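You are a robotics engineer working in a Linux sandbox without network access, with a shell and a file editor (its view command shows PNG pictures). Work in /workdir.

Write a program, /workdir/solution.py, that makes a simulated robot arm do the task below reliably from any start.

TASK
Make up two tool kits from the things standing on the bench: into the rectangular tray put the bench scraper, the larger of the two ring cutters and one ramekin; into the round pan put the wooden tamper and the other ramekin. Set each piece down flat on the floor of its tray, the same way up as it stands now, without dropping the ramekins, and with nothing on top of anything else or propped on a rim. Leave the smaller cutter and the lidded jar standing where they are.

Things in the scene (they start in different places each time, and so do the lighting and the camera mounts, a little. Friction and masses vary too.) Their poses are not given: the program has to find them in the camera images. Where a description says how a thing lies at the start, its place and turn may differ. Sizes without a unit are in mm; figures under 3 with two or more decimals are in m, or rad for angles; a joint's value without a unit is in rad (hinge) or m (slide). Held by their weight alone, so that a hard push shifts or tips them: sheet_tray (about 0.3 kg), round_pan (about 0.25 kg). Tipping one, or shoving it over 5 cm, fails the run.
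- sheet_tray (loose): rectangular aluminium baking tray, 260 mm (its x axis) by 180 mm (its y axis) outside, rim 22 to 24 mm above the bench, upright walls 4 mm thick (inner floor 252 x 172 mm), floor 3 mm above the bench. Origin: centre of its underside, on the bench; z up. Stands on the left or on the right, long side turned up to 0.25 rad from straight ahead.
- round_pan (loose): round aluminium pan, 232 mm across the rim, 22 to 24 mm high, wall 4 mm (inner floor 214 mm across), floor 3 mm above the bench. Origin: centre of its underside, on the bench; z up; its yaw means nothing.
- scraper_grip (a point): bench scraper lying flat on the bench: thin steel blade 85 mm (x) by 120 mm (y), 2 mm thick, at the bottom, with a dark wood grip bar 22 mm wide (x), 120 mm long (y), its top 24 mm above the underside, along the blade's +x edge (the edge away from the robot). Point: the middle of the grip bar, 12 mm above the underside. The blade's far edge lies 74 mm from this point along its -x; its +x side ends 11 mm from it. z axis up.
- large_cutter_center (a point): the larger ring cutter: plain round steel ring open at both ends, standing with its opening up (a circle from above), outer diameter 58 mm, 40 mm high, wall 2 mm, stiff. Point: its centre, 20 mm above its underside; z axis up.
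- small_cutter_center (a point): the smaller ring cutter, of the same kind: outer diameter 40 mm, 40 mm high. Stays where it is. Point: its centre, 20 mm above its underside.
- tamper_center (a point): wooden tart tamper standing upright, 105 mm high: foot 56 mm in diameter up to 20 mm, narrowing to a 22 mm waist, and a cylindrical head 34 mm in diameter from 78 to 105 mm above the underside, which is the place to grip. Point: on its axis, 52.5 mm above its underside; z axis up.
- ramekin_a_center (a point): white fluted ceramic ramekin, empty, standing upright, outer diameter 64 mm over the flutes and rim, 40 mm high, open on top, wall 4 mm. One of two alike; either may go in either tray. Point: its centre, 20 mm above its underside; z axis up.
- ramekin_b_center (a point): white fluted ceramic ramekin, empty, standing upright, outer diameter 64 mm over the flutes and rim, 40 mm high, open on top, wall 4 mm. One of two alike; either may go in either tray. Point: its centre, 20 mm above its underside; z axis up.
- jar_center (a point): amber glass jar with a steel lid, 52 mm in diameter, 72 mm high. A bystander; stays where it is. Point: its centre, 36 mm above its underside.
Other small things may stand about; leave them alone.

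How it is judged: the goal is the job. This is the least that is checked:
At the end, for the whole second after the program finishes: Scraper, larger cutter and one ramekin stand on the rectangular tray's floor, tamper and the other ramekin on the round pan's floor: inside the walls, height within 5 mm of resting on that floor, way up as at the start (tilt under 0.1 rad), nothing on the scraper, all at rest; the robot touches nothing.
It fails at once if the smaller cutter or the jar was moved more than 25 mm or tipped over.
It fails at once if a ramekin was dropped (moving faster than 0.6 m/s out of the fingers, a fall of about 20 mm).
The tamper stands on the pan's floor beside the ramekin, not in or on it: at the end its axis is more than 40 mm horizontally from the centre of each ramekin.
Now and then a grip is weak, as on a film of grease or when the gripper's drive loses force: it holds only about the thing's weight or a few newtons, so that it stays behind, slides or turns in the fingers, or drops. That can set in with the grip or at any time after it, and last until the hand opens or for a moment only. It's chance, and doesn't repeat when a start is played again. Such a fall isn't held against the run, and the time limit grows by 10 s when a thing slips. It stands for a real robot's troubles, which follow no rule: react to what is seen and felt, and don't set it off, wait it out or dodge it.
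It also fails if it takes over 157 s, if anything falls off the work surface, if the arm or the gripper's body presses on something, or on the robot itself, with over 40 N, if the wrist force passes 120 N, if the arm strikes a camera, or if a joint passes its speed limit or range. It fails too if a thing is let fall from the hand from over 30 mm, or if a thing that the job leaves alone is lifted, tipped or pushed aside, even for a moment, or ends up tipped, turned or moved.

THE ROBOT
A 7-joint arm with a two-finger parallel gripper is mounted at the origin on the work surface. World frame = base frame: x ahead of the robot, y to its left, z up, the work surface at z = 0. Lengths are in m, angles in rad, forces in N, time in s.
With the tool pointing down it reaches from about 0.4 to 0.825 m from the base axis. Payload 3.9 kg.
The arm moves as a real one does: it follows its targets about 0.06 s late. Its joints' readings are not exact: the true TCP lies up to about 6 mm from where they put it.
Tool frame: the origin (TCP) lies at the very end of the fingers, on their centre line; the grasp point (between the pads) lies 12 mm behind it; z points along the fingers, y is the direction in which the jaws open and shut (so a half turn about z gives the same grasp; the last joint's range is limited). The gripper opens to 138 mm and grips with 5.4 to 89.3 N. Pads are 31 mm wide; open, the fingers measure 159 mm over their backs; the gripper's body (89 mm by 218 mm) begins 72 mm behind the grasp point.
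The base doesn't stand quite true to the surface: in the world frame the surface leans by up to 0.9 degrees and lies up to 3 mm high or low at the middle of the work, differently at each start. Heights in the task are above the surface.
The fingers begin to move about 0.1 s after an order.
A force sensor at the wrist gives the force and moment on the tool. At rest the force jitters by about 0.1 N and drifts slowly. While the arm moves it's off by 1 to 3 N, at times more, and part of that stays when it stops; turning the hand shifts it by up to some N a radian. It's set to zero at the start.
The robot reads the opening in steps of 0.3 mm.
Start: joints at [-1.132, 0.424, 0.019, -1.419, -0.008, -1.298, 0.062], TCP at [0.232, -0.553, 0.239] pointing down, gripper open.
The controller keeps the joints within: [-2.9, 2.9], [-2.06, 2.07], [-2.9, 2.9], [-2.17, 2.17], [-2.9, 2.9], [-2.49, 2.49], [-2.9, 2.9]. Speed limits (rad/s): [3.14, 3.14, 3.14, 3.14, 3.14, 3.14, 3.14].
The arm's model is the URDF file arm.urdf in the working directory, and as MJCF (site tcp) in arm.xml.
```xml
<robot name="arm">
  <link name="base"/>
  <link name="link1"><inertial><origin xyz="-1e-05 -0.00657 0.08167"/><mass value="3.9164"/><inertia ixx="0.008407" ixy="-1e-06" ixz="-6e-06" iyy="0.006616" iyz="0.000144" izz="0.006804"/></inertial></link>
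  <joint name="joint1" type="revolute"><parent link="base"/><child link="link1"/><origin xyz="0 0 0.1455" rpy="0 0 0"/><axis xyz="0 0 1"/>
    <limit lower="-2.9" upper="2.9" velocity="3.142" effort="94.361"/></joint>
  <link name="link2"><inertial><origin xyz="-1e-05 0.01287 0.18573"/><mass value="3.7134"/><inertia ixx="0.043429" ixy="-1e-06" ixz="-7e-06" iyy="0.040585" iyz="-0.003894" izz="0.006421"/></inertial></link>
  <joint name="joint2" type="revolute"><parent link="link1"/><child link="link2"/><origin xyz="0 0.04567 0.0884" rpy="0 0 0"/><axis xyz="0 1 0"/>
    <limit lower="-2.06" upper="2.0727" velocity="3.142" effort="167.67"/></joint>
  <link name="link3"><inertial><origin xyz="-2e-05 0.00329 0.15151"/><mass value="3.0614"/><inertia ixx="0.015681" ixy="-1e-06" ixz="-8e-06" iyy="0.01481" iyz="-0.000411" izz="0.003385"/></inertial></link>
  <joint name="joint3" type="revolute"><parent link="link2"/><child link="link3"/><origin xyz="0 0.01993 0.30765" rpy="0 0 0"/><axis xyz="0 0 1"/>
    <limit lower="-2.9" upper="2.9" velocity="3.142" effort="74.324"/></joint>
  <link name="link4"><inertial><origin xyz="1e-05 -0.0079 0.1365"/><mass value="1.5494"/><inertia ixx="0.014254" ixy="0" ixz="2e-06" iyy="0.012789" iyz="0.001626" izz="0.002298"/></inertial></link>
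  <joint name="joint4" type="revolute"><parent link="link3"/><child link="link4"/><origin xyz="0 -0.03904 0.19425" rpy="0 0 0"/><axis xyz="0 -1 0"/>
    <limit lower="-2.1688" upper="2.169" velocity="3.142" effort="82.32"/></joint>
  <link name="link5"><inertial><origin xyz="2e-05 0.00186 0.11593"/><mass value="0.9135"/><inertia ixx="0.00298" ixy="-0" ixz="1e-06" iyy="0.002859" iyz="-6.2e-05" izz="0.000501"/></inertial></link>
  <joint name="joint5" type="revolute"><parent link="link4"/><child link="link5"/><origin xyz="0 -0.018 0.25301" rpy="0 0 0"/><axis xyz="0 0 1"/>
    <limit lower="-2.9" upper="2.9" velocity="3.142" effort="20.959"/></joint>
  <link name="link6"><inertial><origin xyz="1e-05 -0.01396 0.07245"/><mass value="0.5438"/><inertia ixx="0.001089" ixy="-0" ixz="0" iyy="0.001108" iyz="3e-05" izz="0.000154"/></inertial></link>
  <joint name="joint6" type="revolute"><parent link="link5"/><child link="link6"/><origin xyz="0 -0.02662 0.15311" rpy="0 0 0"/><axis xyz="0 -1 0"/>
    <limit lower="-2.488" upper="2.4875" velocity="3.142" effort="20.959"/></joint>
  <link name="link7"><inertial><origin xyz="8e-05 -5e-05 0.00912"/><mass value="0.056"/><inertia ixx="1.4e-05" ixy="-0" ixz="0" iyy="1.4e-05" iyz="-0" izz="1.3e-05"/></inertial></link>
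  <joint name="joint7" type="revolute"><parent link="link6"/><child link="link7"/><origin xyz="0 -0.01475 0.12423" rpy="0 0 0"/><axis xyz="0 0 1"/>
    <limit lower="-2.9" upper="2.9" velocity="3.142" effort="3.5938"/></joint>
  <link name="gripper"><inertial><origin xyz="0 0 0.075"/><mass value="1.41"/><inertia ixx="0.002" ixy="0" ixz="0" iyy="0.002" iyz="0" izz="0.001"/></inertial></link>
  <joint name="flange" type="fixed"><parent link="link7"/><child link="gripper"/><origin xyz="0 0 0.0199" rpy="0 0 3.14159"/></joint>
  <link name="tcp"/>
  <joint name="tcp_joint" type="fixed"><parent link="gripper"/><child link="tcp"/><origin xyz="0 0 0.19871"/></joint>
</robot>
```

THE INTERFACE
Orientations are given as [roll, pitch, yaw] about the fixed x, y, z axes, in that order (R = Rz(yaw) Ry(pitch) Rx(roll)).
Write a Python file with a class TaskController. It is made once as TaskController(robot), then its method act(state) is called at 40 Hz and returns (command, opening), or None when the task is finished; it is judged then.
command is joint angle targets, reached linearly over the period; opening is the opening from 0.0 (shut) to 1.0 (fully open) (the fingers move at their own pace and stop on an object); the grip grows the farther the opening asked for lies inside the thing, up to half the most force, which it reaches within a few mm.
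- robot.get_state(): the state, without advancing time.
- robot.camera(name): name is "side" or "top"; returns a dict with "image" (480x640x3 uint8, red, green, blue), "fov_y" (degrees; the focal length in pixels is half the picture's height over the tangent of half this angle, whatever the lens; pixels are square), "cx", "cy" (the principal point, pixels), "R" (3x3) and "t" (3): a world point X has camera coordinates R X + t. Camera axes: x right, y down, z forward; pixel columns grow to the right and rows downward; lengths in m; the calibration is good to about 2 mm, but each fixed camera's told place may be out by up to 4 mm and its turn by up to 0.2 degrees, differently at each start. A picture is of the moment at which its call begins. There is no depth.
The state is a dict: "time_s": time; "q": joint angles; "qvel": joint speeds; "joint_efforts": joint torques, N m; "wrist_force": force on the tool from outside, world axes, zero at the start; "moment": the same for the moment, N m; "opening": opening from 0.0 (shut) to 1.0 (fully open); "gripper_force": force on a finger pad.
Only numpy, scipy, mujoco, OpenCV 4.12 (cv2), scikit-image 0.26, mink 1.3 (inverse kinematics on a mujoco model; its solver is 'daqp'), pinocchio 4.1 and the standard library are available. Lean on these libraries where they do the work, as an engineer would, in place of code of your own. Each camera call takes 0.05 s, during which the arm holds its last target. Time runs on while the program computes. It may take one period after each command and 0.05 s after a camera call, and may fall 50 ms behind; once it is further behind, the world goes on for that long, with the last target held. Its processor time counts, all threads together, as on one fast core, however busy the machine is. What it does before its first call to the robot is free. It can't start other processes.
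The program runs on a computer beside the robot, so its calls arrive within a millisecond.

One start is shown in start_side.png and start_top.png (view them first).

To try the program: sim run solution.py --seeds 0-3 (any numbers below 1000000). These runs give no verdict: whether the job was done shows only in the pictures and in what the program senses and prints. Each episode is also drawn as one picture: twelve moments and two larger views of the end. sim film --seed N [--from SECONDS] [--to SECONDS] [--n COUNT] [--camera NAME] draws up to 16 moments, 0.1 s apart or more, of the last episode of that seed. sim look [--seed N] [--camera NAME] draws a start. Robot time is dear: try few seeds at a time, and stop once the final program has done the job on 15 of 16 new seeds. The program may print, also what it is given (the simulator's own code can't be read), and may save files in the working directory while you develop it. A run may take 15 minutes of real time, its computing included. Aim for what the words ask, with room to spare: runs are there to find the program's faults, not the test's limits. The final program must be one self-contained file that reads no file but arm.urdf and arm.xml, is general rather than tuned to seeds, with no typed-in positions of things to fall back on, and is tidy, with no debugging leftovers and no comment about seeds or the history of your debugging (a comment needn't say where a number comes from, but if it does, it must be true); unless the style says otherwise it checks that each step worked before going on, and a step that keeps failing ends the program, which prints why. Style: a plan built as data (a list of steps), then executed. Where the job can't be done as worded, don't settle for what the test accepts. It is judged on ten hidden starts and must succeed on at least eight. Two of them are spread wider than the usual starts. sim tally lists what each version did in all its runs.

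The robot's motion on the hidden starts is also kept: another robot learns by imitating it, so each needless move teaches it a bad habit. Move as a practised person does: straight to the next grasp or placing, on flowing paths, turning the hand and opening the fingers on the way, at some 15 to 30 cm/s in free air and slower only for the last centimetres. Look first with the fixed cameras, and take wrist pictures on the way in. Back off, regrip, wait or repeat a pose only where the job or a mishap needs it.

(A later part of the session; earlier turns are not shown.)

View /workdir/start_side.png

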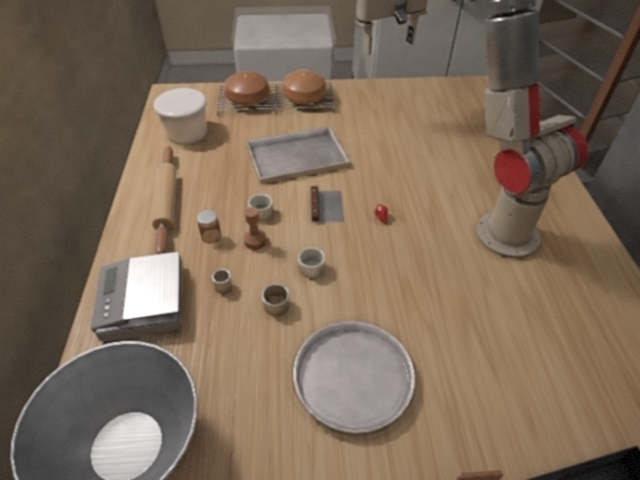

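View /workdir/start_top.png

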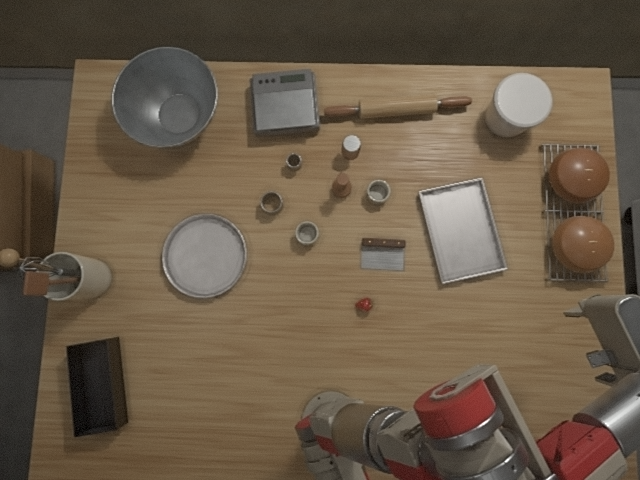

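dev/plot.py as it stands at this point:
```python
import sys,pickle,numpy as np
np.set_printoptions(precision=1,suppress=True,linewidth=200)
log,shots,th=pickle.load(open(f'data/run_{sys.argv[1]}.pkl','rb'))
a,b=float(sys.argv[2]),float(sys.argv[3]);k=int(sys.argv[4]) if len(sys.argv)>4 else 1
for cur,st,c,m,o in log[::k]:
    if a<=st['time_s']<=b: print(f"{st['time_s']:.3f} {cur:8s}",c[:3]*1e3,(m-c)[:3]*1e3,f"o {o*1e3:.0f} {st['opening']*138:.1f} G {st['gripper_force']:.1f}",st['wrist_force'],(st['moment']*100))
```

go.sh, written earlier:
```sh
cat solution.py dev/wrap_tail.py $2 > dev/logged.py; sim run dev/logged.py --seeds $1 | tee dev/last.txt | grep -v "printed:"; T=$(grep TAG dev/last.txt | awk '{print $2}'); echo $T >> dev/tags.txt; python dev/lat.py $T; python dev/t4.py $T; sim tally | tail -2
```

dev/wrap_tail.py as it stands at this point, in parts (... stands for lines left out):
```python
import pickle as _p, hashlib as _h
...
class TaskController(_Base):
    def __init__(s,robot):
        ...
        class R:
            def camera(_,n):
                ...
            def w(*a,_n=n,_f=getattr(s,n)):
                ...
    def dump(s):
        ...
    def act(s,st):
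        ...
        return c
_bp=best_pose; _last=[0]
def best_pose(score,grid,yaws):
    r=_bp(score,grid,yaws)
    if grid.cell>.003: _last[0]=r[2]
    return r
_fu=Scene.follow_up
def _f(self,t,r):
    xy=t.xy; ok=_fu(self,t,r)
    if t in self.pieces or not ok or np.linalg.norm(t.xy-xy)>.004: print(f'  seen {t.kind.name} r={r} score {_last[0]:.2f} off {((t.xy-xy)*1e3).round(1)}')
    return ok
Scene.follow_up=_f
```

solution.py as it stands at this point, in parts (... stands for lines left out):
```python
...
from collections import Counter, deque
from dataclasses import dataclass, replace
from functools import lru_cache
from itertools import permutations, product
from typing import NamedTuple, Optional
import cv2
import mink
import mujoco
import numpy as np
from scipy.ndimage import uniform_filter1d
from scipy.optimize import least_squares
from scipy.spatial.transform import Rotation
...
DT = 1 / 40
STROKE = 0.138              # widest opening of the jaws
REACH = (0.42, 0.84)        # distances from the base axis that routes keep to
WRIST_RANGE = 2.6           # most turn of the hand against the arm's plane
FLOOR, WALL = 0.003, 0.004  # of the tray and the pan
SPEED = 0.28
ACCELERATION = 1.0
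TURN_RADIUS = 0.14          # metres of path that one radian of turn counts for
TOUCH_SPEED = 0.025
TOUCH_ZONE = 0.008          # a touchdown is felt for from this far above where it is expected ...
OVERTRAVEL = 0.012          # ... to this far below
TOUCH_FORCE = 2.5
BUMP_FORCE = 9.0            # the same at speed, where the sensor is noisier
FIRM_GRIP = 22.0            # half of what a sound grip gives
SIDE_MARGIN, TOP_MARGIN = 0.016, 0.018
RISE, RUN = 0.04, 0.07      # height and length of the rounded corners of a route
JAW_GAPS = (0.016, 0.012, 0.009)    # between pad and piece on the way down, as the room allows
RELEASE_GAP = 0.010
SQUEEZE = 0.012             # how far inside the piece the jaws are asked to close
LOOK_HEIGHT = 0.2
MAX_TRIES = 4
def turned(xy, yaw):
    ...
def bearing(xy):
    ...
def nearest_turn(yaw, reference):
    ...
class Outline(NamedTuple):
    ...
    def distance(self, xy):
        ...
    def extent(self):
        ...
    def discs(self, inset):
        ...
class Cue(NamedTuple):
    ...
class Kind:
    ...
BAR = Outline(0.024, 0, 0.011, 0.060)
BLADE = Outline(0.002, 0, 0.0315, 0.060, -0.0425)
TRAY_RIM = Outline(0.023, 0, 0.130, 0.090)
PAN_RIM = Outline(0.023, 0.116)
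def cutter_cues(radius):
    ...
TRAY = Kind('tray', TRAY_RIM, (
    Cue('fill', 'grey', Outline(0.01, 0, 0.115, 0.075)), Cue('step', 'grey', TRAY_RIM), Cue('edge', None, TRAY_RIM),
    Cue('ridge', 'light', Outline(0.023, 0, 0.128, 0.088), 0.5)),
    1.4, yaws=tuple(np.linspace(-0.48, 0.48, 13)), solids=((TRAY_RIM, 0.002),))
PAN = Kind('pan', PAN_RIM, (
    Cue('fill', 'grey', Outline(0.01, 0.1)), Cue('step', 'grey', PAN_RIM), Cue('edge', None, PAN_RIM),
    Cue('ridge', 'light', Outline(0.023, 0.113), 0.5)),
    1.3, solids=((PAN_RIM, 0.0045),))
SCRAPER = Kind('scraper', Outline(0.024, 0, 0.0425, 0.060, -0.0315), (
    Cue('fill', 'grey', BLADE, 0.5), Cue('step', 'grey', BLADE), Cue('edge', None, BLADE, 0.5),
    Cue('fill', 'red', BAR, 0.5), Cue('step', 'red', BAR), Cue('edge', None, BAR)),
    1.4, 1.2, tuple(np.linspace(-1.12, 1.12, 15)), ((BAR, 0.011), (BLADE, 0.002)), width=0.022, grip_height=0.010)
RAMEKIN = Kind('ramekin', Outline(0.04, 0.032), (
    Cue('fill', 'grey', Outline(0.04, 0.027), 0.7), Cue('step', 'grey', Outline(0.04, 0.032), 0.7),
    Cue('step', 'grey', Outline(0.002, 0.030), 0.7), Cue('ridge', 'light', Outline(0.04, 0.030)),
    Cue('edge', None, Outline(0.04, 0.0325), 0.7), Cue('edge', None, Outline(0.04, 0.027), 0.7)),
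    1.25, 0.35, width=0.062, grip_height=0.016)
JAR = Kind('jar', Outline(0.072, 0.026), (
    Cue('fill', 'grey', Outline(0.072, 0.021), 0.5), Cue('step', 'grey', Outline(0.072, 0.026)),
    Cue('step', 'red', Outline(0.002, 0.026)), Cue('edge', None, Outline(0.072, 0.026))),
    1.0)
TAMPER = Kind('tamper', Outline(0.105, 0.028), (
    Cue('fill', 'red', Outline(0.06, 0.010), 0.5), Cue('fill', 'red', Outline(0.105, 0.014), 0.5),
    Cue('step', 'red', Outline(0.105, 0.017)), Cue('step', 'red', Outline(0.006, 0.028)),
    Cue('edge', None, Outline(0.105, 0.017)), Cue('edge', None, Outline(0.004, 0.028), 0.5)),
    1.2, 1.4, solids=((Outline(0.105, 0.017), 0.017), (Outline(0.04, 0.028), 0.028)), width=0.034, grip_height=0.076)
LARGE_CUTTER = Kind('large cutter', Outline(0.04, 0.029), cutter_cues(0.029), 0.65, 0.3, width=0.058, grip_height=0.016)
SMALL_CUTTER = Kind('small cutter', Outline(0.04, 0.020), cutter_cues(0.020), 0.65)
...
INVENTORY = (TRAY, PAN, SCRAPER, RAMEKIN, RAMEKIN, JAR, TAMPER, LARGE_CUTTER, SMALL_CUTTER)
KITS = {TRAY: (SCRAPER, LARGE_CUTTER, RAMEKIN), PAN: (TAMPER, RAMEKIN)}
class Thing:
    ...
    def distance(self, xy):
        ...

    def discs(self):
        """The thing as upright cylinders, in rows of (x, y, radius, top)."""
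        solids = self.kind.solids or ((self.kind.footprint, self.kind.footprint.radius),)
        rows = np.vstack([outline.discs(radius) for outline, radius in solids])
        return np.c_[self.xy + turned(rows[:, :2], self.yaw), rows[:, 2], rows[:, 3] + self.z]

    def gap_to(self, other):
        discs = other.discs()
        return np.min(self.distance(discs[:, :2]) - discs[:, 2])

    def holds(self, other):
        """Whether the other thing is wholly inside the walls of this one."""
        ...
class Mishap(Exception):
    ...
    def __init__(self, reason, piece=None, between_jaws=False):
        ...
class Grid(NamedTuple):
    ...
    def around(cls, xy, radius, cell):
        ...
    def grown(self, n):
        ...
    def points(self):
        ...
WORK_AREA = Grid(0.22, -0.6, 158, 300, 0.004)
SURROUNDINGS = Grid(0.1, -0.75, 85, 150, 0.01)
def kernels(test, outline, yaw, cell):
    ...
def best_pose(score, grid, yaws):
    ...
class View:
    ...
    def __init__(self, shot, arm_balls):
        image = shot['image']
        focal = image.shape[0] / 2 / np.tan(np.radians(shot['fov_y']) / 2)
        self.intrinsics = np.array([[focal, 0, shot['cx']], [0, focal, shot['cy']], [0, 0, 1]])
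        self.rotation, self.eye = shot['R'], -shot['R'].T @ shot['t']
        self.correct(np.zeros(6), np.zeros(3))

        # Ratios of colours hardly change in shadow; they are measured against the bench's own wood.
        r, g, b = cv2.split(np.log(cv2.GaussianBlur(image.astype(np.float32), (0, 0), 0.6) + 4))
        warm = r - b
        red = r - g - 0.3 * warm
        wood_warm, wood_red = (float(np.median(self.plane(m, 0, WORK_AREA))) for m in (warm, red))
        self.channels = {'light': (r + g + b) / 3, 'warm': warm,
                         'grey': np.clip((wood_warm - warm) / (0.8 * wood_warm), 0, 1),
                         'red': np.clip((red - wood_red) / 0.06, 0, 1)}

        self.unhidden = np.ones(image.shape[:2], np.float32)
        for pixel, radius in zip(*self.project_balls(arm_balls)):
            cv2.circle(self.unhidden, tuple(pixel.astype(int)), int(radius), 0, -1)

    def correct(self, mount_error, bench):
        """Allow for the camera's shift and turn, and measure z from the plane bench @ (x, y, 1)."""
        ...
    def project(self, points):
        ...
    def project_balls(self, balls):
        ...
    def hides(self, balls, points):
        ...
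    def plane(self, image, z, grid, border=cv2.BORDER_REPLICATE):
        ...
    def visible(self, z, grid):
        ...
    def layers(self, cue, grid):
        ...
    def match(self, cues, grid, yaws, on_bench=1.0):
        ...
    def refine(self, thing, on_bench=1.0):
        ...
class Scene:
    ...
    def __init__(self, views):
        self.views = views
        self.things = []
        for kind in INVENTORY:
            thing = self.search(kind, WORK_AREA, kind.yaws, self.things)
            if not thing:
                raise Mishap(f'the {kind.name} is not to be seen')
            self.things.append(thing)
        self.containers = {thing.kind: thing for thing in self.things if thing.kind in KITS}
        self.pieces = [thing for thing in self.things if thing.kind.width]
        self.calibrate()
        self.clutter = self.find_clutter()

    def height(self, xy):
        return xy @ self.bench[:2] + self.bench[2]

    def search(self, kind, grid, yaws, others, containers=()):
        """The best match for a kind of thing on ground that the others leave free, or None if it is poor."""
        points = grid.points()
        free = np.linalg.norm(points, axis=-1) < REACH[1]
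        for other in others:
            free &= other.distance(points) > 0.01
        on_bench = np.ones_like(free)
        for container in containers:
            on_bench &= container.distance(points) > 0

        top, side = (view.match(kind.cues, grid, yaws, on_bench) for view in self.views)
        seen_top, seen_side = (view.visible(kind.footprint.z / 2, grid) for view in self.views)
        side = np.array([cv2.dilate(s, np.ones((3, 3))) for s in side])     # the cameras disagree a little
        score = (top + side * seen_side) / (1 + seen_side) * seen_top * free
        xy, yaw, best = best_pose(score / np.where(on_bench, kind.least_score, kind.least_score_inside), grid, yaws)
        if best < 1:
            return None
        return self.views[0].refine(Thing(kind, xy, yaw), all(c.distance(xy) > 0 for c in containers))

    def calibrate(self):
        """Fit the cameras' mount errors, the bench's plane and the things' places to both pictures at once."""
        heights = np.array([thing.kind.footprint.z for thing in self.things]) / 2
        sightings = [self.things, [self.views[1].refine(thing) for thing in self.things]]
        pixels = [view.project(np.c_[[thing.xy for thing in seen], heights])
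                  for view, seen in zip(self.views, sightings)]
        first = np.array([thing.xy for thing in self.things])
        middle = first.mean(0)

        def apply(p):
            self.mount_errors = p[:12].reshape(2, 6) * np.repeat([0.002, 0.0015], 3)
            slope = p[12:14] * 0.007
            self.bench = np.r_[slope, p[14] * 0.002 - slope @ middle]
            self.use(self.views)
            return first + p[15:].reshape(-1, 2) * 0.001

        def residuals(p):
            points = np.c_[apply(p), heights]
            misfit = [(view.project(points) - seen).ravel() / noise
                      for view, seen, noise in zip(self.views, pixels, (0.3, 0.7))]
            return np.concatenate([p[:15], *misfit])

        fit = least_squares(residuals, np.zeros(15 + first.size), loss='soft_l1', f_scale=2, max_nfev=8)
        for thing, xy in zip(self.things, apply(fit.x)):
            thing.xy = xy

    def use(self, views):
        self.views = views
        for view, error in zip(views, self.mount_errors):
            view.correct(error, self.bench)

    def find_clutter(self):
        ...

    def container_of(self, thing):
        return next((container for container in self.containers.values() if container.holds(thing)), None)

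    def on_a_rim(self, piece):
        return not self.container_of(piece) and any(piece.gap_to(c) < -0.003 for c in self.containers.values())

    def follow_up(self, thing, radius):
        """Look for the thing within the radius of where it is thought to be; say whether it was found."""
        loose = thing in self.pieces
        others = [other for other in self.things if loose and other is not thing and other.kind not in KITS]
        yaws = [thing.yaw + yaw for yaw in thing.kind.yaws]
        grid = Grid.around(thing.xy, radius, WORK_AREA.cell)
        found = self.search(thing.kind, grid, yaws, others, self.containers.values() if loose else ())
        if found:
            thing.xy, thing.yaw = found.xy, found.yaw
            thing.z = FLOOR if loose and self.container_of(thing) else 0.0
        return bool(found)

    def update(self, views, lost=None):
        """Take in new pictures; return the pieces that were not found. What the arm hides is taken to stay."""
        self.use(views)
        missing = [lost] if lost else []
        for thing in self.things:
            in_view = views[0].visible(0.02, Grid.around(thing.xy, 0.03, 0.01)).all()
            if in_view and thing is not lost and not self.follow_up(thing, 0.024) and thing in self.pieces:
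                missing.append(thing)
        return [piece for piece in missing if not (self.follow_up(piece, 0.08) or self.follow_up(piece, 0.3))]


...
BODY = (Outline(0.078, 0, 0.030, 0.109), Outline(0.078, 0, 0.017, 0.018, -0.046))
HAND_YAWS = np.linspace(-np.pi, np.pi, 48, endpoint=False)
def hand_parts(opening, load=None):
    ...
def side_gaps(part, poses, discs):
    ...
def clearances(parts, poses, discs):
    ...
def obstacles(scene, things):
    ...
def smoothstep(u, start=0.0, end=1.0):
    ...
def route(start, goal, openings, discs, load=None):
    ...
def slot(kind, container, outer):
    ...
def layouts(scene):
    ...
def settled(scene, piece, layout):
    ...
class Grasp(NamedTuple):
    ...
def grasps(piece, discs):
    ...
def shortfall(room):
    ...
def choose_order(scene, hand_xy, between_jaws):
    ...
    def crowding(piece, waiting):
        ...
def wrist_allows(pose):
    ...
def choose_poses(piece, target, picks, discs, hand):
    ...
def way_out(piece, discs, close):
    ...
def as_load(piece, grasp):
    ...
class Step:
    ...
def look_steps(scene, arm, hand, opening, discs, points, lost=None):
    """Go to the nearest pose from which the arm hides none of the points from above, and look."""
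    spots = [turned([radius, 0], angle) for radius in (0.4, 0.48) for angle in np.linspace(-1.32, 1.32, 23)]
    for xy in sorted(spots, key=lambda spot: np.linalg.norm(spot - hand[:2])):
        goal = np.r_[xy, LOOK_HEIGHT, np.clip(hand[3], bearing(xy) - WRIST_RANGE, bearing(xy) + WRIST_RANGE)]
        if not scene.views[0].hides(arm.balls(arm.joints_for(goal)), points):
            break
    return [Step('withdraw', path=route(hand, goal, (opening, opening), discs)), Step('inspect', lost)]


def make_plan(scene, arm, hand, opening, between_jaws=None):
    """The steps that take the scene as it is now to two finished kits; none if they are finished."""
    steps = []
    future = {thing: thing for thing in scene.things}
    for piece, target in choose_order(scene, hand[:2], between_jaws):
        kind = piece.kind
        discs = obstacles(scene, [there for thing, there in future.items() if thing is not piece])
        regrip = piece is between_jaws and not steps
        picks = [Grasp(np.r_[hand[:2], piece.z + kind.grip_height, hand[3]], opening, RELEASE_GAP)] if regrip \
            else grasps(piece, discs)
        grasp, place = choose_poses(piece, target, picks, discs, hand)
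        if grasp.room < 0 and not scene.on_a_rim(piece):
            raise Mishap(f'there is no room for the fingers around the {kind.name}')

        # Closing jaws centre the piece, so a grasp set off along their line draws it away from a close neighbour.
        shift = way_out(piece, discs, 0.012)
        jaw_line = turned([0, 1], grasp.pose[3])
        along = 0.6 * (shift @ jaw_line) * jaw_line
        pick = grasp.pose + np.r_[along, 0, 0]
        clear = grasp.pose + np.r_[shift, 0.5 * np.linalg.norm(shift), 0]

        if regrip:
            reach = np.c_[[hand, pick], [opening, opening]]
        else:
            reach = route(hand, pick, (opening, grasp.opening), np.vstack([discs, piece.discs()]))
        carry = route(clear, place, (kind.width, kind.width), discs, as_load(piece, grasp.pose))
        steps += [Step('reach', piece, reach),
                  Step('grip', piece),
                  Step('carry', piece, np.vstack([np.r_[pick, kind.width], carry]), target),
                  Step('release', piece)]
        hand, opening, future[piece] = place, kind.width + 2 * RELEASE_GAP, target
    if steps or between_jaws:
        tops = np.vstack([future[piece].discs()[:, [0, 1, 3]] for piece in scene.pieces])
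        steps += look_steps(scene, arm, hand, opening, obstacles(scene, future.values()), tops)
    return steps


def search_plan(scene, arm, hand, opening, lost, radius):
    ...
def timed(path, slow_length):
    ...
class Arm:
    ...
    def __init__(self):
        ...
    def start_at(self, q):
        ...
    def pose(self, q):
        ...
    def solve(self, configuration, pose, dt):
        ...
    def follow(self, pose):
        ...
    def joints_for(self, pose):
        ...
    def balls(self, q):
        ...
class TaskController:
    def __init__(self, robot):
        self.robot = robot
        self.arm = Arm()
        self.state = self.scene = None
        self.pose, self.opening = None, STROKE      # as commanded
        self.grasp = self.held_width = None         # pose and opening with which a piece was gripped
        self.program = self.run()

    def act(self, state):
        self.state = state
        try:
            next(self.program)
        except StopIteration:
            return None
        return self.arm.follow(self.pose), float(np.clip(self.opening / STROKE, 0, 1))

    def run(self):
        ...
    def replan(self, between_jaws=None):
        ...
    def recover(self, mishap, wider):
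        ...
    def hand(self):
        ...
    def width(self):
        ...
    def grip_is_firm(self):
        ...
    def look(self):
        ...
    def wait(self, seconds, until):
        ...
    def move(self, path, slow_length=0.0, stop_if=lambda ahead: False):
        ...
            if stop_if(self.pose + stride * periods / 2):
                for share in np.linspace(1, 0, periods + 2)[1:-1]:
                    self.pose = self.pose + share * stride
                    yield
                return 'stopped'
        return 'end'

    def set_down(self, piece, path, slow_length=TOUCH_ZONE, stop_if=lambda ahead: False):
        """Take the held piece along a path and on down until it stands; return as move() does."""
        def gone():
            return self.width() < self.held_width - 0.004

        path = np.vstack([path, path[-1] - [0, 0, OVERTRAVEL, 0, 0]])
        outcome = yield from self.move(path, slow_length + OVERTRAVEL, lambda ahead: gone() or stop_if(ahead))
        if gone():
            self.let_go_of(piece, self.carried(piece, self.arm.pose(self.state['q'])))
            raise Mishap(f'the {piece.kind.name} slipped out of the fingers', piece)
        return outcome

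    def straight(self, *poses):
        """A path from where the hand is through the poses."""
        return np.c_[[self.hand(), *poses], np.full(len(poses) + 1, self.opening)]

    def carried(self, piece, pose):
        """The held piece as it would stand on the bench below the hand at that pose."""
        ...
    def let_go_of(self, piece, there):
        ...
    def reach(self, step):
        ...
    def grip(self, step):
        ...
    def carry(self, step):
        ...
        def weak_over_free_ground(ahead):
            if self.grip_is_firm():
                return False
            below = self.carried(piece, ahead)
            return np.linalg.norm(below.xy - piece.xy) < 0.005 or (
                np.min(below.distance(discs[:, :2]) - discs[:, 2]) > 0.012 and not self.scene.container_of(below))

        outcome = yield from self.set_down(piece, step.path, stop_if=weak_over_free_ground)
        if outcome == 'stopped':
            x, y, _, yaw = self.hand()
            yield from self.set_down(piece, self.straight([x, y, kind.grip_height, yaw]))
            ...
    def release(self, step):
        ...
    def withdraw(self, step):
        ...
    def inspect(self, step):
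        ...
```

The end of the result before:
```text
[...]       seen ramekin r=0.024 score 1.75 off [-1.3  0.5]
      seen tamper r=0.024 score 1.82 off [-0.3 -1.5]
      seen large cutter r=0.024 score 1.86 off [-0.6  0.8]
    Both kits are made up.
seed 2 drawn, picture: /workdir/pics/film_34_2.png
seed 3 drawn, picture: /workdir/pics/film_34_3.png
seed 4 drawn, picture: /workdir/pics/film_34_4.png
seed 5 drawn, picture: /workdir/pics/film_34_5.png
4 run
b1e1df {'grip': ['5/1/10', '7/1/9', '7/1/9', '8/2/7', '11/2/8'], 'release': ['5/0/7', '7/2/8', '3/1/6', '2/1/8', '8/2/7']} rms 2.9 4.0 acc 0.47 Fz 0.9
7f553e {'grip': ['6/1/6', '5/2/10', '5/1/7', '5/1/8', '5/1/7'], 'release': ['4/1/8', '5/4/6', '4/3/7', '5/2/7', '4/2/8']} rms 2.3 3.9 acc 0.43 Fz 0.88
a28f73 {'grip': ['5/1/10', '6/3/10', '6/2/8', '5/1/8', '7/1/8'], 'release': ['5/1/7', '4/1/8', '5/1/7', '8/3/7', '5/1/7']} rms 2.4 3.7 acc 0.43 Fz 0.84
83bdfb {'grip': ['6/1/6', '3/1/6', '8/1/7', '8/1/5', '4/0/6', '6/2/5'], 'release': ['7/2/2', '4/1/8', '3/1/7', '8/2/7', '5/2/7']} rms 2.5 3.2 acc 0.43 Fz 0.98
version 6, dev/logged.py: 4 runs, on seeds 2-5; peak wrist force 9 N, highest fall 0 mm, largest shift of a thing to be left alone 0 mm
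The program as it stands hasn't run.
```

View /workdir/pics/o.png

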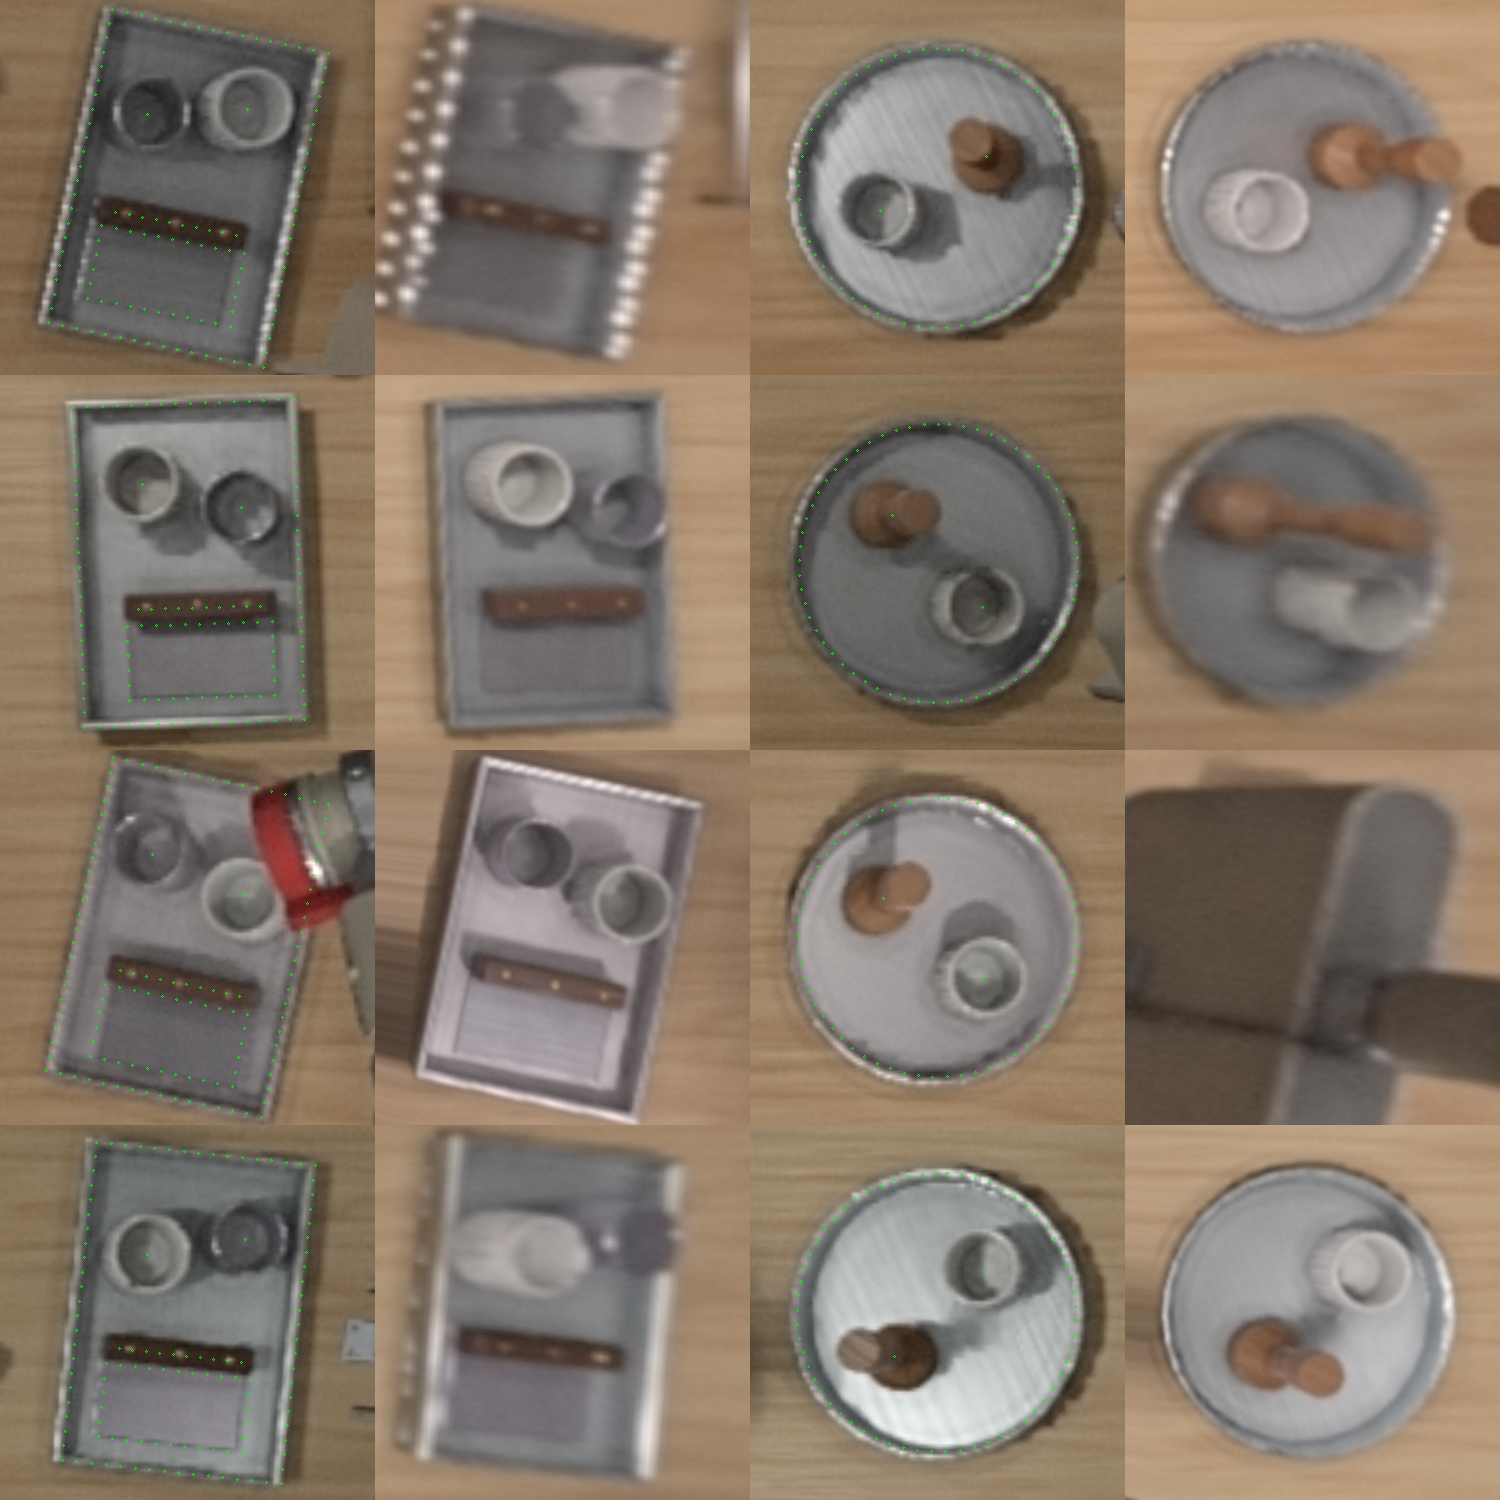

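```bash
cd /workdir; python dev/plot.py 83bdfb 26.7 29.3 2 | cut -c1-110; python dev/plot.py a28f73 4.2 7.0 4 | cut -c1-110
cat > dev/t7.py <<'E'
import sys,pickle,numpy as np,cv2; sys.path.insert(0,'.')
import solution as S
last=[0]; bp=S.best_pose
def f(score,grid,yaws):
    r=bp(score,grid,yaws)
    if grid.cell>.003: last[0]=r
    return r
S.best_pose=f
for tag in sys.argv[1:]:
    log,shots,th=pickle.load(open(f'data/run_{tag}.pkl','rb'))
    arm=S.Arm(); V=lambda i:[S.View(s[1],arm.balls(s[2]['q'])) for s in shots[i:][:2]]
    sc=S.Scene(V(0)); out=[]
    for phase in (0,1):
        if phase:
            sc.use(V(-2))
            for t,(n,xy,yaw) in zip(sc.things,th): t.xy,t.yaw=xy,yaw
        for k in (S.SCRAPER,S.RAMEKIN,S.TAMPER,S.LARGE_CUTTER):
            sc.search(k,S.WORK_AREA,k.yaws,[t for t in sc.things if t.kind not in S.KITS],sc.containers.values())
            xy,_,v=last[0]; d=min(c.distance(xy) for c in sc.containers.values())
            out.append(f'{k.name[:3]} {v:.2f}({d*1e3:.0f})')
    print(tag,*out)
E
python dev/t7.py 0b640e 0d0b3c b1e1df 7f553e a28f73 83bdfb
```

```text
26.742 grip     [ 586.3 -230.    13.2] [ 0.1 -0.4  0.5] o 46 84.1 G 0.0 [2.2 0.2 0.1] [  4.2 -16.   -4.2]
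26.792 grip     [ 586.3 -230.    13.2] [ 0.  -0.3  0.4] o 46 73.0 G 0.0 [1.7 0.4 0.1] [  5.5 -14.3  -2.8]
26.842 grip     [ 586.3 -230.    13.2] [ 0.2 -0.4  0.4] o 46 60.4 G 0.0 [ 2.2  0.2 -0.2] [  4.1 -15.2  -3.1]
26.892 carry    [ 586.3 -230.    14.1] [ 0.2 -0.4 -0.6] o 46 58.2 G 44.6 [2.  0.5 0. ] [  5.2 -16.8  -2.4]
26.942 carry    [ 586.3 -230.    15.4] [ 0.2 -0.4 -1.8] o 46 58.2 G 44.6 [2.  0.4 0.1] [  4.8 -15.6  -1.4]
26.992 carry    [ 586.3 -230.    17.8] [ 0.3 -0.3 -4.2] o 46 58.2 G 44.6 [2.1 0.4 0.1] [  4.4 -17.2  -3.6]
27.042 carry    [ 586.1 -230.2   21.3] [ 0.4 -0.2 -7.7] o 46 56.6 G 34.0 [ 2.7 -0.  -0.4] [  4.6 -23.8  -3.5]
27.092 carry    [ 586.  -230.3   23.1] [-1.3  0.5 -9.3] o 46 56.6 G 5.9 [ 3.7 -0.1 -1.8] [  1.1 -30.1  -5.3]
27.142 carry    [ 586.  -230.3   22.3] [-4.7  1.6 -6.7] o 46 56.6 G 1.5 [2.  0.6 0.3] [  5.2 -13.6  -2.7]
27.192 carry    [ 586.  -230.3   21.3] [-5.6  1.7 -4. ] o 46 56.6 G 1.2 [0.6 0.7 0.8] [ 6.1 -1.9 -4.4]
27.242 carry    [ 586.  -230.3   19.9] [-3.9  1.2 -3. ] o 46 56.6 G 1.1 [ 1.6  0.2 -0.1] [  1.3 -14.3  -3.8]
27.292 carry    [ 586.  -230.3   18.7] [-2.3  0.9 -1.8] o 46 56.6 G 1.1 [ 2.4  0.5 -0.3] [  5.  -15.5  -2.3]
27.342 carry    [ 586.  -230.3   17.4] [-1.5  0.5 -0.2] o 46 56.6 G 1.1 [2.4 0.4 0.4] [  2.2 -18.5  -3.8]
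27.392 carry    [ 586.  -230.3   16.2] [-1.1  0.3  0.7] o 46 56.6 G 1.1 [ 1.7  0.3 -0.5] [  2.7 -12.2  -3.2]
27.442 carry    [ 586.  -230.3   14.9] [-0.7  0.3  2. ] o 46 56.6 G 1.1 [ 1.7  0.5 -0.3] [  5.7 -11.4  -2.5]
27.492 carry    [ 586.  -230.3   13.7] [-0.   0.1  3.4] o 46 56.6 G 1.1 [2.1 0.4 0.4] [  5.6 -12.1  -2.7]
27.542 carry    [ 586.  -230.3   12.4] [ 0.7 -0.2  4.5] o 46 56.6 G 1.1 [ 1.7  0.3 -0.2] [  4.7 -12.3  -3.5]
27.592 carry    [ 586.  -230.3   11.2] [ 1.3 -0.4  5.8] o 46 56.6 G 1.1 [2.  0.1 0.6] [  4.6 -10.1  -3.4]
27.642 carry    [ 586.  -230.3    9.9] [ 1.8 -0.5  6.2] o 46 56.9 G 1.1 [1.8 0.4 0.7] [ 5.3 -9.9 -3.7]
27.692 carry    [ 586.  -230.3    8.7] [ 1.8 -0.6  5.9] o 46 56.6 G 1.1 [ 2.1 -0.2  0.3] [  4.  -11.3  -3.7]
27.742 carry    [ 586.  -230.3    7.4] [ 1.8 -0.5  5.7] o 46 56.6 G 1.1 [ 1.9 -0.   0.4] [  5.3 -11.6  -4.3]
27.792 carry    [ 586.  -230.3    6.2] [ 1.9 -0.5  5.4] o 46 56.6 G 1.1 [ 1.5  0.3 -0. ] [  5.2 -12.6  -3.1]
27.842 carry    [ 586.  -230.3    4.9] [ 2.  -0.5  4.9] o 46 56.6 G 1.1 [ 2.  -0.1 -0.1] [  1.3 -14.   -3.6]
27.892 carry    [ 586.  -230.3    3.7] [ 2.  -0.5  4.3] o 46 56.6 G 1.1 [ 2.4  0.5 -0. ] [  4.2 -15.3  -3.4]
27.942 carry    [ 586.  -230.3    2.6] [ 2.  -0.4  3.5] o 46 56.6 G 1.1 [2.4 0.4 0.1] [  5.2 -17.9  -3.9]
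27.992 carry    [ 586.  -230.3    1.8] [ 2.  -0.5  2.5] o 46 56.6 G 1.1 [2.5 0.2 0.4] [  5.7 -16.8  -3.5]
28.042 carry    [ 586.  -230.3    1.3] [ 1.9 -0.5  1.7] o 46 56.6 G 1.1 [1.8 0.2 0.4] [  3.3 -16.7  -2.5]
28.092 carry    [ 586.  -230.3    1.2] [ 1.9 -0.5  0.9] o 46 56.6 G 1.1 [2.  0.3 0.1] [  2.9 -16.9  -3.8]
28.142 carry    [ 586.  -230.3    1.2] [ 1.7 -0.4  0.4] o 78 56.6 G 1.1 [ 2.1  0.3 -0.1] [  4.1 -17.8  -3.8]
28.192 carry    [ 586.  -230.3    1.2] [ 1.4 -0.4  0.3] o 78 56.6 G 1.1 [1.8 0.6 0. ] [  6.9 -14.4  -3.3]
28.242 carry    [ 586.  -230.3    1.2] [ 1.3 -0.5  0.2] o 78 58.7 G 0.0 [ 2.1  0.3 -0.1] [  4.2 -14.6  -3.2]
28.292 carry    [ 586.  -230.3    1.2] [ 1.2 -0.6  0.2] o 78 67.7 G 0.0 [ 2.1  0.2 -0.3] [  3.5 -12.6  -2.8]
28.400 reach    [ 586.  -230.3    1.9] [ 1.  -0.7 -0.6] o 78 77.0 G 0.0 [ 2.6  0.1 -0.4] [  2.4 -17.   -3.4]
28.450 reach    [ 586.  -230.3    3.3] [ 0.5 -0.6 -2. ] o 78 77.5 G 0.0 [ 2.4  0.1 -0.2] [  3.7 -15.3  -2.9]
28.500 reach    [ 586.  -230.3    5.7] [-0.3 -0.3 -4.4] o 78 77.8 G 0.0 [ 2.2  0.3 -0.1] [  3.6 -16.2  -3.9]
28.550 reach    [ 586.  -230.3    8.5] [-1.6  0.1 -7.2] o 78 78.0 G 0.0 [ 2.3  0.2 -0.1] [  4.5 -18.   -2.7]
28.600 reach    [ 586.  -230.3   10.8] [-3.3  0.6 -9.2] o 78 78.0 G 0.0 [ 1.8  0.6 -1.3] [  5.9 -15.3  -2.5]
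28.650 reach    [ 586.  -230.3   12.2] [-4.9  1.1 -9.1] o 78 78.0 G 0.0 [ 1.2  0.3 -0.8] [  5.5 -12.8  -3.4]
28.700 reach    [ 586.  -230.3   12.9] [-5.3  1.1 -7.5] o 78 78.0 G 0.0 [1.1 0.1 0.2] [  3.9 -13.   -3.8]
28.750 reach    [ 586.  -230.3   13.2] [-5.   1.2 -6.2] o 78 78.0 G 0.0 [1.5 0.2 0.2] [  4.5 -16.1  -4.6]
28.800 grip     [ 586.  -230.3   13.2] [-4.6  1.4 -5.1] o 46 78.0 G 0.0 [ 1.1  0.4 -0.4] [  3.8 -11.8  -4.5]
28.850 grip     [ 586.  -230.3   13.2] [-3.8  1.4 -4.1] o 46 78.0 G 0.0 [ 2.3  0.5 -0.3] [  4.  -15.4  -4. ]
28.900 grip     [ 586.  -230.3   13.2] [-2.8  0.9 -3.2] o 46 78.0 G 0.0 [ 1.6 -0.2 -0.3] [  3.1 -12.7  -2.6]
28.950 grip     [ 586.  -230.3   13.2] [-1.9  0.6 -2.4] o 46 72.0 G 0.0 [ 2.1 -0.3 -0.5] [  0.6 -17.3  -3.8]
29.000 grip     [ 586.  -230.3   13.2] [-1.3  0.5 -1.8] o 46 61.2 G 0.0 [ 2.6  0.6 -0.7] [  8.2 -18.   -2.1]
29.050 carry    [ 586.  -230.3   14.1] [-1.1  0.4 -2.3] o 46 56.6 G 44.6 [ 2.   0.3 -1.1] [  4.  -15.4  -3.9]
29.100 carry    [ 586.  -230.3   15.4] [-1.   0.3 -3.1] o 46 56.6 G 44.6 [ 2.1  0.  -1.7] [  3.4 -14.8  -3.8]
29.150 carry    [ 586.  -230.3   17.8] [-0.9  0.4 -4.3] o 46 56.6 G 44.6 [ 1.5  0.2 -1.4] [  6.6 -13.2  -3.4]
29.200 carry    [ 585.8 -230.5   21.3] [-0.6  0.4 -5.8] o 46 56.6 G 44.6 [ 2.4 -0.2 -1.5] [  4.8 -17.9  -3.7]
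29.250 carry    [ 585.3 -231.    25.7] [-0.1  0.8 -7.2] o 46 56.6 G 44.6 [ 2.   0.9 -1.3] [  5.7 -15.3  -3.6]
29.300 carry    [ 584.  -232.2   30.9] [ 1.1  1.8 -8.2] o 46 56.6 G 44.6 [ 2.   0.4 -1.3] [  7.6 -16.5  -3.4]
4.258 reach    [ 634.5 -149.4   15. ] [-0.6 -1.7  0.9] o 94 93.9 G 0.0 [ 0.5  3.9 -0.7] [14.2 -1.2  0.4]
4.358 grip     [ 634.5 -149.4   15. ] [-0.4 -1.6  0.3] o 50 93.9 G 0.0 [ 0.3  3.8 -0.4] [13.  -0.3  0.6]
4.458 grip     [ 634.5 -149.4   15. ] [-0.  -0.8  0.3] o 50 82.8 G 0.0 [ 0.5  4.1 -0.4] [14.8 -0.9  2.2]
4.558 carry    [ 634.5 -149.4   15.5] [ 0.6 -0.5 -0.2] o 50 61.9 G 44.7 [0.5 4.  0.4] [ 6.4 -1.5  0.9]
4.658 carry    [ 634.5 -149.4   18.3] [ 0.6 -0.3 -3. ] o 50 61.9 G 44.6 [ 0.6  3.9 -0.2] [ 9.2 -1.   0.4]
4.758 carry    [ 634.3 -150.    25.2] [ 0.6  0.5 -9.9] o 50 61.9 G 44.7 [ 2.6  3.2 -1.4] [  6.8 -22.3   0.6]
4.858 carry    [ 632.9 -153.3   35.5] [ -5.1   5.  -16.4] o 50 61.9 G 44.7 [ 0.8  5.  -1.4] [14.7  0.4  1.4]
4.958 carry    [ 628.7 -162.5   46.4] [ -1.6  13.  -14.9] o 50 61.9 G 44.7 [-0.4  4.2 -2.1] [15.7 -3.1  1.8]
5.058 carry    [ 620.8 -177.7   54.3] [ 9.1 21.8 -8.6] o 50 61.9 G 44.7 [ 2.8  9.2 -1.1] [ 48.6 -27.7   1.4]
5.158 carry    [ 609.1 -197.    58.4] [11.  18.1 -2.2] o 50 61.9 G 44.7 [ 0.5  5.  -1.4] [16.6 -0.1 -0.1]
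5.258 carry    [ 593.5 -218.6   59.5] [18.  15.6  2.4] o 50 61.7 G 44.2 [ 4.1  2.6 -0.6] [  2.7 -24.9   0.5]
5.358 carry    [ 575.4 -239.9   59.8] [18.  15.   2.5] o 50 60.2 G 20.8 [-0.5  5.  -1.9] [18.7 -0.1  2. ]
5.458 carry    [ 556.1 -260.1   60.2] [18.5 12.8  2.4] o 50 60.2 G 20.5 [ 0.1  3.2 -2.1] [12.8 -2.9  1. ]
5.558 carry    [ 535.9 -279.3   60.6] [18.2 10.   2.5] o 50 60.2 G 20.5 [ 1.2  4.2 -1.7] [13.4 -1.2  0.8]
5.658 carry    [ 515.1 -297.8   61. ] [17.1  7.   2.6] o 50 60.2 G 20.5 [ 0.1  4.  -1.3] [3.3 4.7 0.3]
5.758 carry    [ 494.2 -316.    61.4] [16.9  7.   2.7] o 50 60.2 G 20.5 [ 1.5  3.9 -0.5] [18.3 -2.3  0.7]
5.858 carry    [ 475.  -332.8   61.7] [15.1  5.7  2.9] o 50 60.2 G 20.5 [-0.5  3.  -1.7] [11.7  0.6  0.7]
5.958 carry    [ 458.2 -347.8   61.5] [12.1  4.8  3.4] o 50 60.2 G 20.5 [-0.2  3.3 -1.9] [12.3  2.   1.1]
6.058 carry    [ 444.1 -361.    59. ] [8.9 3.8 5.4] o 50 60.2 G 20.5 [ 0.   4.  -1.6] [10.9  8.9  1.5]
6.158 carry    [ 432.8 -372.1   54. ] [6.9 2.1 7.6] o 50 60.2 G 20.5 [ 0.   3.  -2.9] [9.7 2.5 0.7]
6.258 carry    [ 425.  -380.2   46.6] [ 4.8 -0.4 12. ] o 50 60.2 G 20.5 [-0.8  3.2 -0.3] [ 7.9  8.9 -0.3]
6.358 carry    [ 420.6 -384.8   38.3] [ 2.9 -2.  12.2] o 50 60.2 G 20.5 [-1.1  2.8 -1.5] [4.2 4.  0.1]
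6.458 carry    [ 418.9 -386.7   31.3] [ 0.3 -1.7  8.9] o 50 60.2 G 20.5 [-0.7  3.2 -2.5] [11.6  5.4  1.5]
6.558 carry    [ 418.3 -387.3   26.8] [-0.3 -1.3  5.2] o 50 60.2 G 20.5 [ 0.3  3.9 -1.8] [12.2  2.2  1. ]
6.658 carry    [ 418.2 -387.5   24. ] [-0.4 -0.8  3. ] o 50 60.2 G 20.5 [-0.   3.4 -1.6] [12.9  0.4 -0.2]
6.758 carry    [ 418.1 -387.6   21.5] [-0.3 -0.7  2.5] o 50 60.2 G 20.5 [ 0.1  3.8 -1.6] [10. -0. -0.]
6.858 carry    [ 418.1 -387.6   19. ] [-0.4 -0.6  2.3] o 50 60.2 G 20.5 [ 0.1  3.8 -1.4] [12.3  0.1  1. ]
6.958 release  [ 418.1 -387.6   20.1] [-0.3 -0.6 -0.7] o 82 60.2 G 20.5 [0.4 3.4 0.5] [8.7 0.5 1.7]
0b640e scr 0.76(180) ram 1.42(-1) tam 1.16(241) lar 0.91(-30) scr 0.74(6) ram 1.39(-2) tam 1.15(241) lar 1.10(-37)
0d0b3c scr 0.89(12) ram 0.97(-3) tam 1.16(213) lar 1.25(-29) scr 0.77(13) ram 1.05(-2) tam 1.13(213) lar 1.23(-87)
b1e1df scr 0.73(63) ram 1.35(-1) tam 1.10(222) lar 0.77(-21) scr 0.65(17) ram 1.32(-1) tam 1.12(222) lar 1.36(-27)
7f553e scr 0.76(13) ram 1.12(-3) tam 1.19(147) lar 1.12(-42) scr 0.77(13) ram 1.01(-1) tam 1.20(145) lar 1.09(-39)
a28f73 scr 0.82(13) ram 0.99(-2) tam 1.19(188) lar 1.13(-25) scr 0.83(13) ram 1.11(-4) tam 1.90(188) lar 1.39(183)
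83bdfb scr 0.77(188) ram 1.37(-1) tam 1.23(85) lar 0.99(-32) scr 0.72(15) ram 1.40(-1) tam 1.20(87) lar 1.47(-66)
```

```bash
cd /workdir; cat > dev/ed.py <<'E'
s=open('solution.py').read()
def rep(a,b):
    global s
    assert s.count(a)==1,(s.count(a),a); s=s.replace(a,b)
def between(a,b,new):
    global s
    i=s.index(a); j=s.index(b,i) if b else len(s); s=s[:i]+new+s[j:]
def save(): open('solution.py','w').write(s)
E
python - <<'E'
exec(open('dev/ed.py').read())
rep('''    def gap_to(self''','''    def rim(self):
        """Points around the thing that must be in view for it to be recognised."""
        rows = self.kind.footprint.discs(-0.005)
        return np.c_[self.xy + turned(rows[:, :2], self.yaw), rows[:, 3] / 2]

    def gap_to(self''')
rep('''        self.unhidden = np.ones''','''        self.arm_balls = arm_balls
        self.unhidden = np.ones''')
rep('''        self.views = views
        self.things = []
''','''        self.views = self.first_views = views
        self.things = []
''')
rep("""        self.clutter = self.find_clutter()
""","""        self.clutter = self.find_clutter()
        self.first_places = [replace(piece) for piece in self.pieces]
""")
between("    def search(self","    def calibrate",'''    def search(self, kind, grid, yaws, others, containers=(), new_only=False):
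        """The best match for a kind of thing on ground that the others leave free, or None if it is poor.

        With `new_only`, what already looked like that kind in the first pictures, but was not, is discounted.
        """
        points = grid.points()
        free = np.linalg.norm(points, axis=-1) < REACH[1]
        on_bench = np.ones_like(free)
        for other in others:
            if other.kind is SCRAPER and containers:    # a piece may have fallen on the blade
                free &= BAR.distance(turned(points - other.xy, -other.yaw)) > 0.02
                on_bench &= other.distance(points) > 0
            else:
                free &= other.distance(points) > 0.018
        for container in containers:
            on_bench &= container.distance(points) > 0

        def fit(views):
            top, side = (view.match(kind.cues, grid, yaws, on_bench) for view in views)
            seen_top, seen_side = (view.visible(kind.footprint.z / 2, grid) for view in views)
            side = np.array([cv2.dilate(s, np.ones((3, 3))) for s in side])     # the cameras disagree a little
            mean = (top + side * seen_side) / (1 + seen_side) * seen_top
            return mean / np.where(on_bench, kind.least_score, kind.least_score_inside)

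        score = fit(self.views) * free
        if new_only:
            was_empty = np.all([piece.distance(points) > 0.02 for piece in self.first_places], 0)
            score -= np.maximum(fit(self.first_views) - 0.5, 0) * was_empty
        xy, yaw, best = best_pose(score, grid, yaws)
        if best < 1:
            return None
        return self.views[0].refine(Thing(kind, xy, yaw), all(c.distance(xy) > 0 for c in containers))

''')
rep("    def follow_up(self, thing, radius):","    def follow_up(self, thing, radius, new_only=False):")
rep("self.containers.values() if loose else ())","self.containers.values() if loose else (), new_only)")
rep("""            in_view = views[0].visible(0.02, Grid.around(thing.xy, 0.03, 0.01)).all()
            if in_view and thing is not lost and not self.follow_up(thing, 0.024) and thing in self.pieces:
                missing.append(thing)
        return [piece for piece in missing if not (self.follow_up(piece, 0.08) or self.follow_up(piece, 0.3))]
""","""            if thing is lost or views[0].hides(views[0].arm_balls, thing.rim()):
                continue
            if not self.follow_up(thing, 0.024) and thing in self.pieces:
                missing.append(thing)
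        return [piece for piece in missing
                if not any(self.follow_up(piece, radius, new_only=True) for radius in (0.08, 0.3))]
""")
rep("hides(arm.balls(arm.joints_for(goal)), points)","hides(arm.balls(arm.joints_for(goal)) + [0, 0, 0, 0.01], points)")
rep("""        tops = np.vstack([future[piece].discs()[:, [0, 1, 3]] for piece in scene.pieces])
        steps += look_steps(scene, arm, hand, opening, obstacles(scene, future.values()), tops)""",
"""        rims = np.vstack([future[piece].rim() for piece in scene.pieces])
        steps += look_steps(scene, arm, hand, opening, obstacles(scene, future.values()), rims)""")
between("    def set_down(","    def straight(",'''    def set_down(self, piece, path, slow_length=TOUCH_ZONE, overtravel=OVERTRAVEL, stop_if=lambda ahead: False):
        """Take the held piece along a path and on down until it stands; return as move() does."""
        def gone():
            return self.width() < self.held_width - 0.004 or max(self.pad_forces) < 0.2

        path = np.vstack([path, path[-1] - [0, 0, overtravel, 0, 0]])
        outcome = yield from self.move(path, slow_length + overtravel, lambda ahead: gone() or stop_if(ahead))
        if gone():
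            self.let_go_of(piece, self.carried(piece, self.arm.pose(self.state['q'])))
            raise Mishap(f'the {piece.kind.name} slipped out of the fingers', piece)
        return outcome

''')
rep("self.straight([x, y, kind.grip_height, yaw]))","self.straight([x, y, kind.grip_height, yaw]), overtravel=0.002)")
rep("        self.state = state\n","        self.state = state\n        self.pad_forces.append(state['gripper_force'])\n")
rep("        self.program = self.run()","        self.pad_forces = deque(maxlen=4)\n        self.program = self.run()")
save()
E
sed -i 's/^def _f(self,t,r):/def _f(self,t,r,**k):/; s/_fu(self,t,r)/_fu(self,t,r,**k)/' dev/wrap_tail.py
sed -i 's/sc.containers.values())$/sc.containers.values(),True)/' dev/t7.py; python dev/t7.py 0b640e 0d0b3c b1e1df 7f553e a28f73 83bdfb
cat > dev/inject.py <<'E'

_L=TaskController
class TaskController(_L):
    """dev only: lets go of chosen pieces by opening the jaws for a moment"""
    def __init__(s,r):
        super().__init__(r); s.left=0; s.done=set(); s.piece=None; c=s.carry
        def carry(st): s.piece=st.piece; s.tgt=st.target; yield from c(st)
        s.carry=carry
    def act(s,st):
        c=super().act(st)
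        if c and s.cur=='carry' and s.held_width and s.piece.kind not in s.done:
            k=s.piece.kind; d=min(x.distance(s.pose[:2]) for x in s.scene.containers.values())
            if eval(WHEN.get(k.name,'False')): s.done.add(k); s.left=5; s.w=s.held_width; print('  INJECT',k.name,round(st['time_s'],1))
        if c and s.left: s.left-=1; return c[0],(s.w+.004)/STROKE
        return c
E
(cat dev/inject.py; echo "WHEN={'large cutter':'d<.075','scraper':'np.linalg.norm(s.pose[:2]-s.grasp[:2])>.03','tamper':'np.linalg.norm(s.pose[:2]-s.grasp[:2])>.02'}") > dev/inj1.py; sh dev/go.sh 8 dev/inj1.py
```

```text
seed 8: ran (51.18 s, 2.52 s of it while the program computed)
  peaks (forces smoothed over 0.04 s; joint_speed as a share of its limit): {'wrist_N': 5.57, 'joint_speed': 0.42}
    TAG 5eda5d
      INJECT scraper 4.9
    5.3 s: the scraper slipped out of the fingers
      seen ramekin r=0.024 score 1.42 off [-0.9  0.3]
      seen ramekin r=0.024 score 1.37 off [0.2 0.2]
      seen tamper r=0.024 score 1.45 off [-0.4 -0.6]
      seen large cutter r=0.024 score 2.40 off [0.1 0.1]
      seen scraper r=0.08 score 2.06 off [ 4.8 34.2]
      carry scraper t=12.1 dz=2.3 w=21.9 F=45
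    16.5 s: the grip on the tamper went weak
      INJECT tamper 17.7
    18.2 s: the tamper slipped out of the fingers
      seen scraper r=0.024 score 1.31 off [-0.8  4.4]
      seen ramekin r=0.024 score 1.55 off [0.8 0.1]
      seen ramekin r=0.024 score 1.57 off [-0.1  0.1]
      seen large cutter r=0.024 score 2.40 off [-0. -0.]
      seen tamper r=0.08 score 1.38 off [ -2.8 -42.5]
      carry tamper t=24.9 dz=0.7 w=33.2 F=45
      carry ramekin t=30.2 dz=0.9 w=61.4 F=45
      INJECT large cutter 32.3
    32.5 s: the large cutter slipped out of the fingers
      seen scraper r=0.024 score 1.64 off [-0.1  0.2]
      seen ramekin r=0.024 score 1.56 off [ 0.  -0.1]
      seen large cutter r=0.08 score 2.30 off [-1.9 -5.1]
      carry large cutter t=41.3 dz=2.5 w=57.7 F=45
      carry ramekin t=47.1 dz=1.8 w=60.2 F=28
      seen scraper r=0.024 score 1.65 off [ 0.1 -0. ]
      seen ramekin r=0.024 score 1.86 off [-4.1 -0.9]
      seen ramekin r=0.024 score 2.18 off [-0.3  1.2]
      seen tamper r=0.024 score 1.19 off [ 0.  -1.5]
      seen large cutter r=0.024 score 2.51 off [-0.1 -0.1]
    Both kits are made up.
seed 8 drawn, picture: /workdir/pics/film_35_8.png
1 run
5eda5d {'grip': ['6/1/7', '6/0/7', '7/0/10', '8/0/10', '8/0/8', '8/2/8', '5/5/6', '8/1/5', '6/2/9'], 'release': ['4/1/7', '4/1/7', '3/0/8', '4/1/4', '7/1/4']} rms 2.5 3.2 acc 0.46 Fz 0.74
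version 7, dev/logged.py: 1 runs, on seeds 8; peak wrist force 6 N, highest fall 20 mm, largest shift of a thing to be left alone 0 mm
The program as it stands hasn't run.
  File "/workdir/dev/t7.py", line 19
    xy,_,v=last[0]; d=min(c.distance(xy) for c in sc.containers.values(),True)
                          ^^^^^^^^^^^^^^^^^^^^^^^^^^^^^^^^^^^^^^^^^^^^^^
SyntaxError: Generator expression must be parenthesized
```

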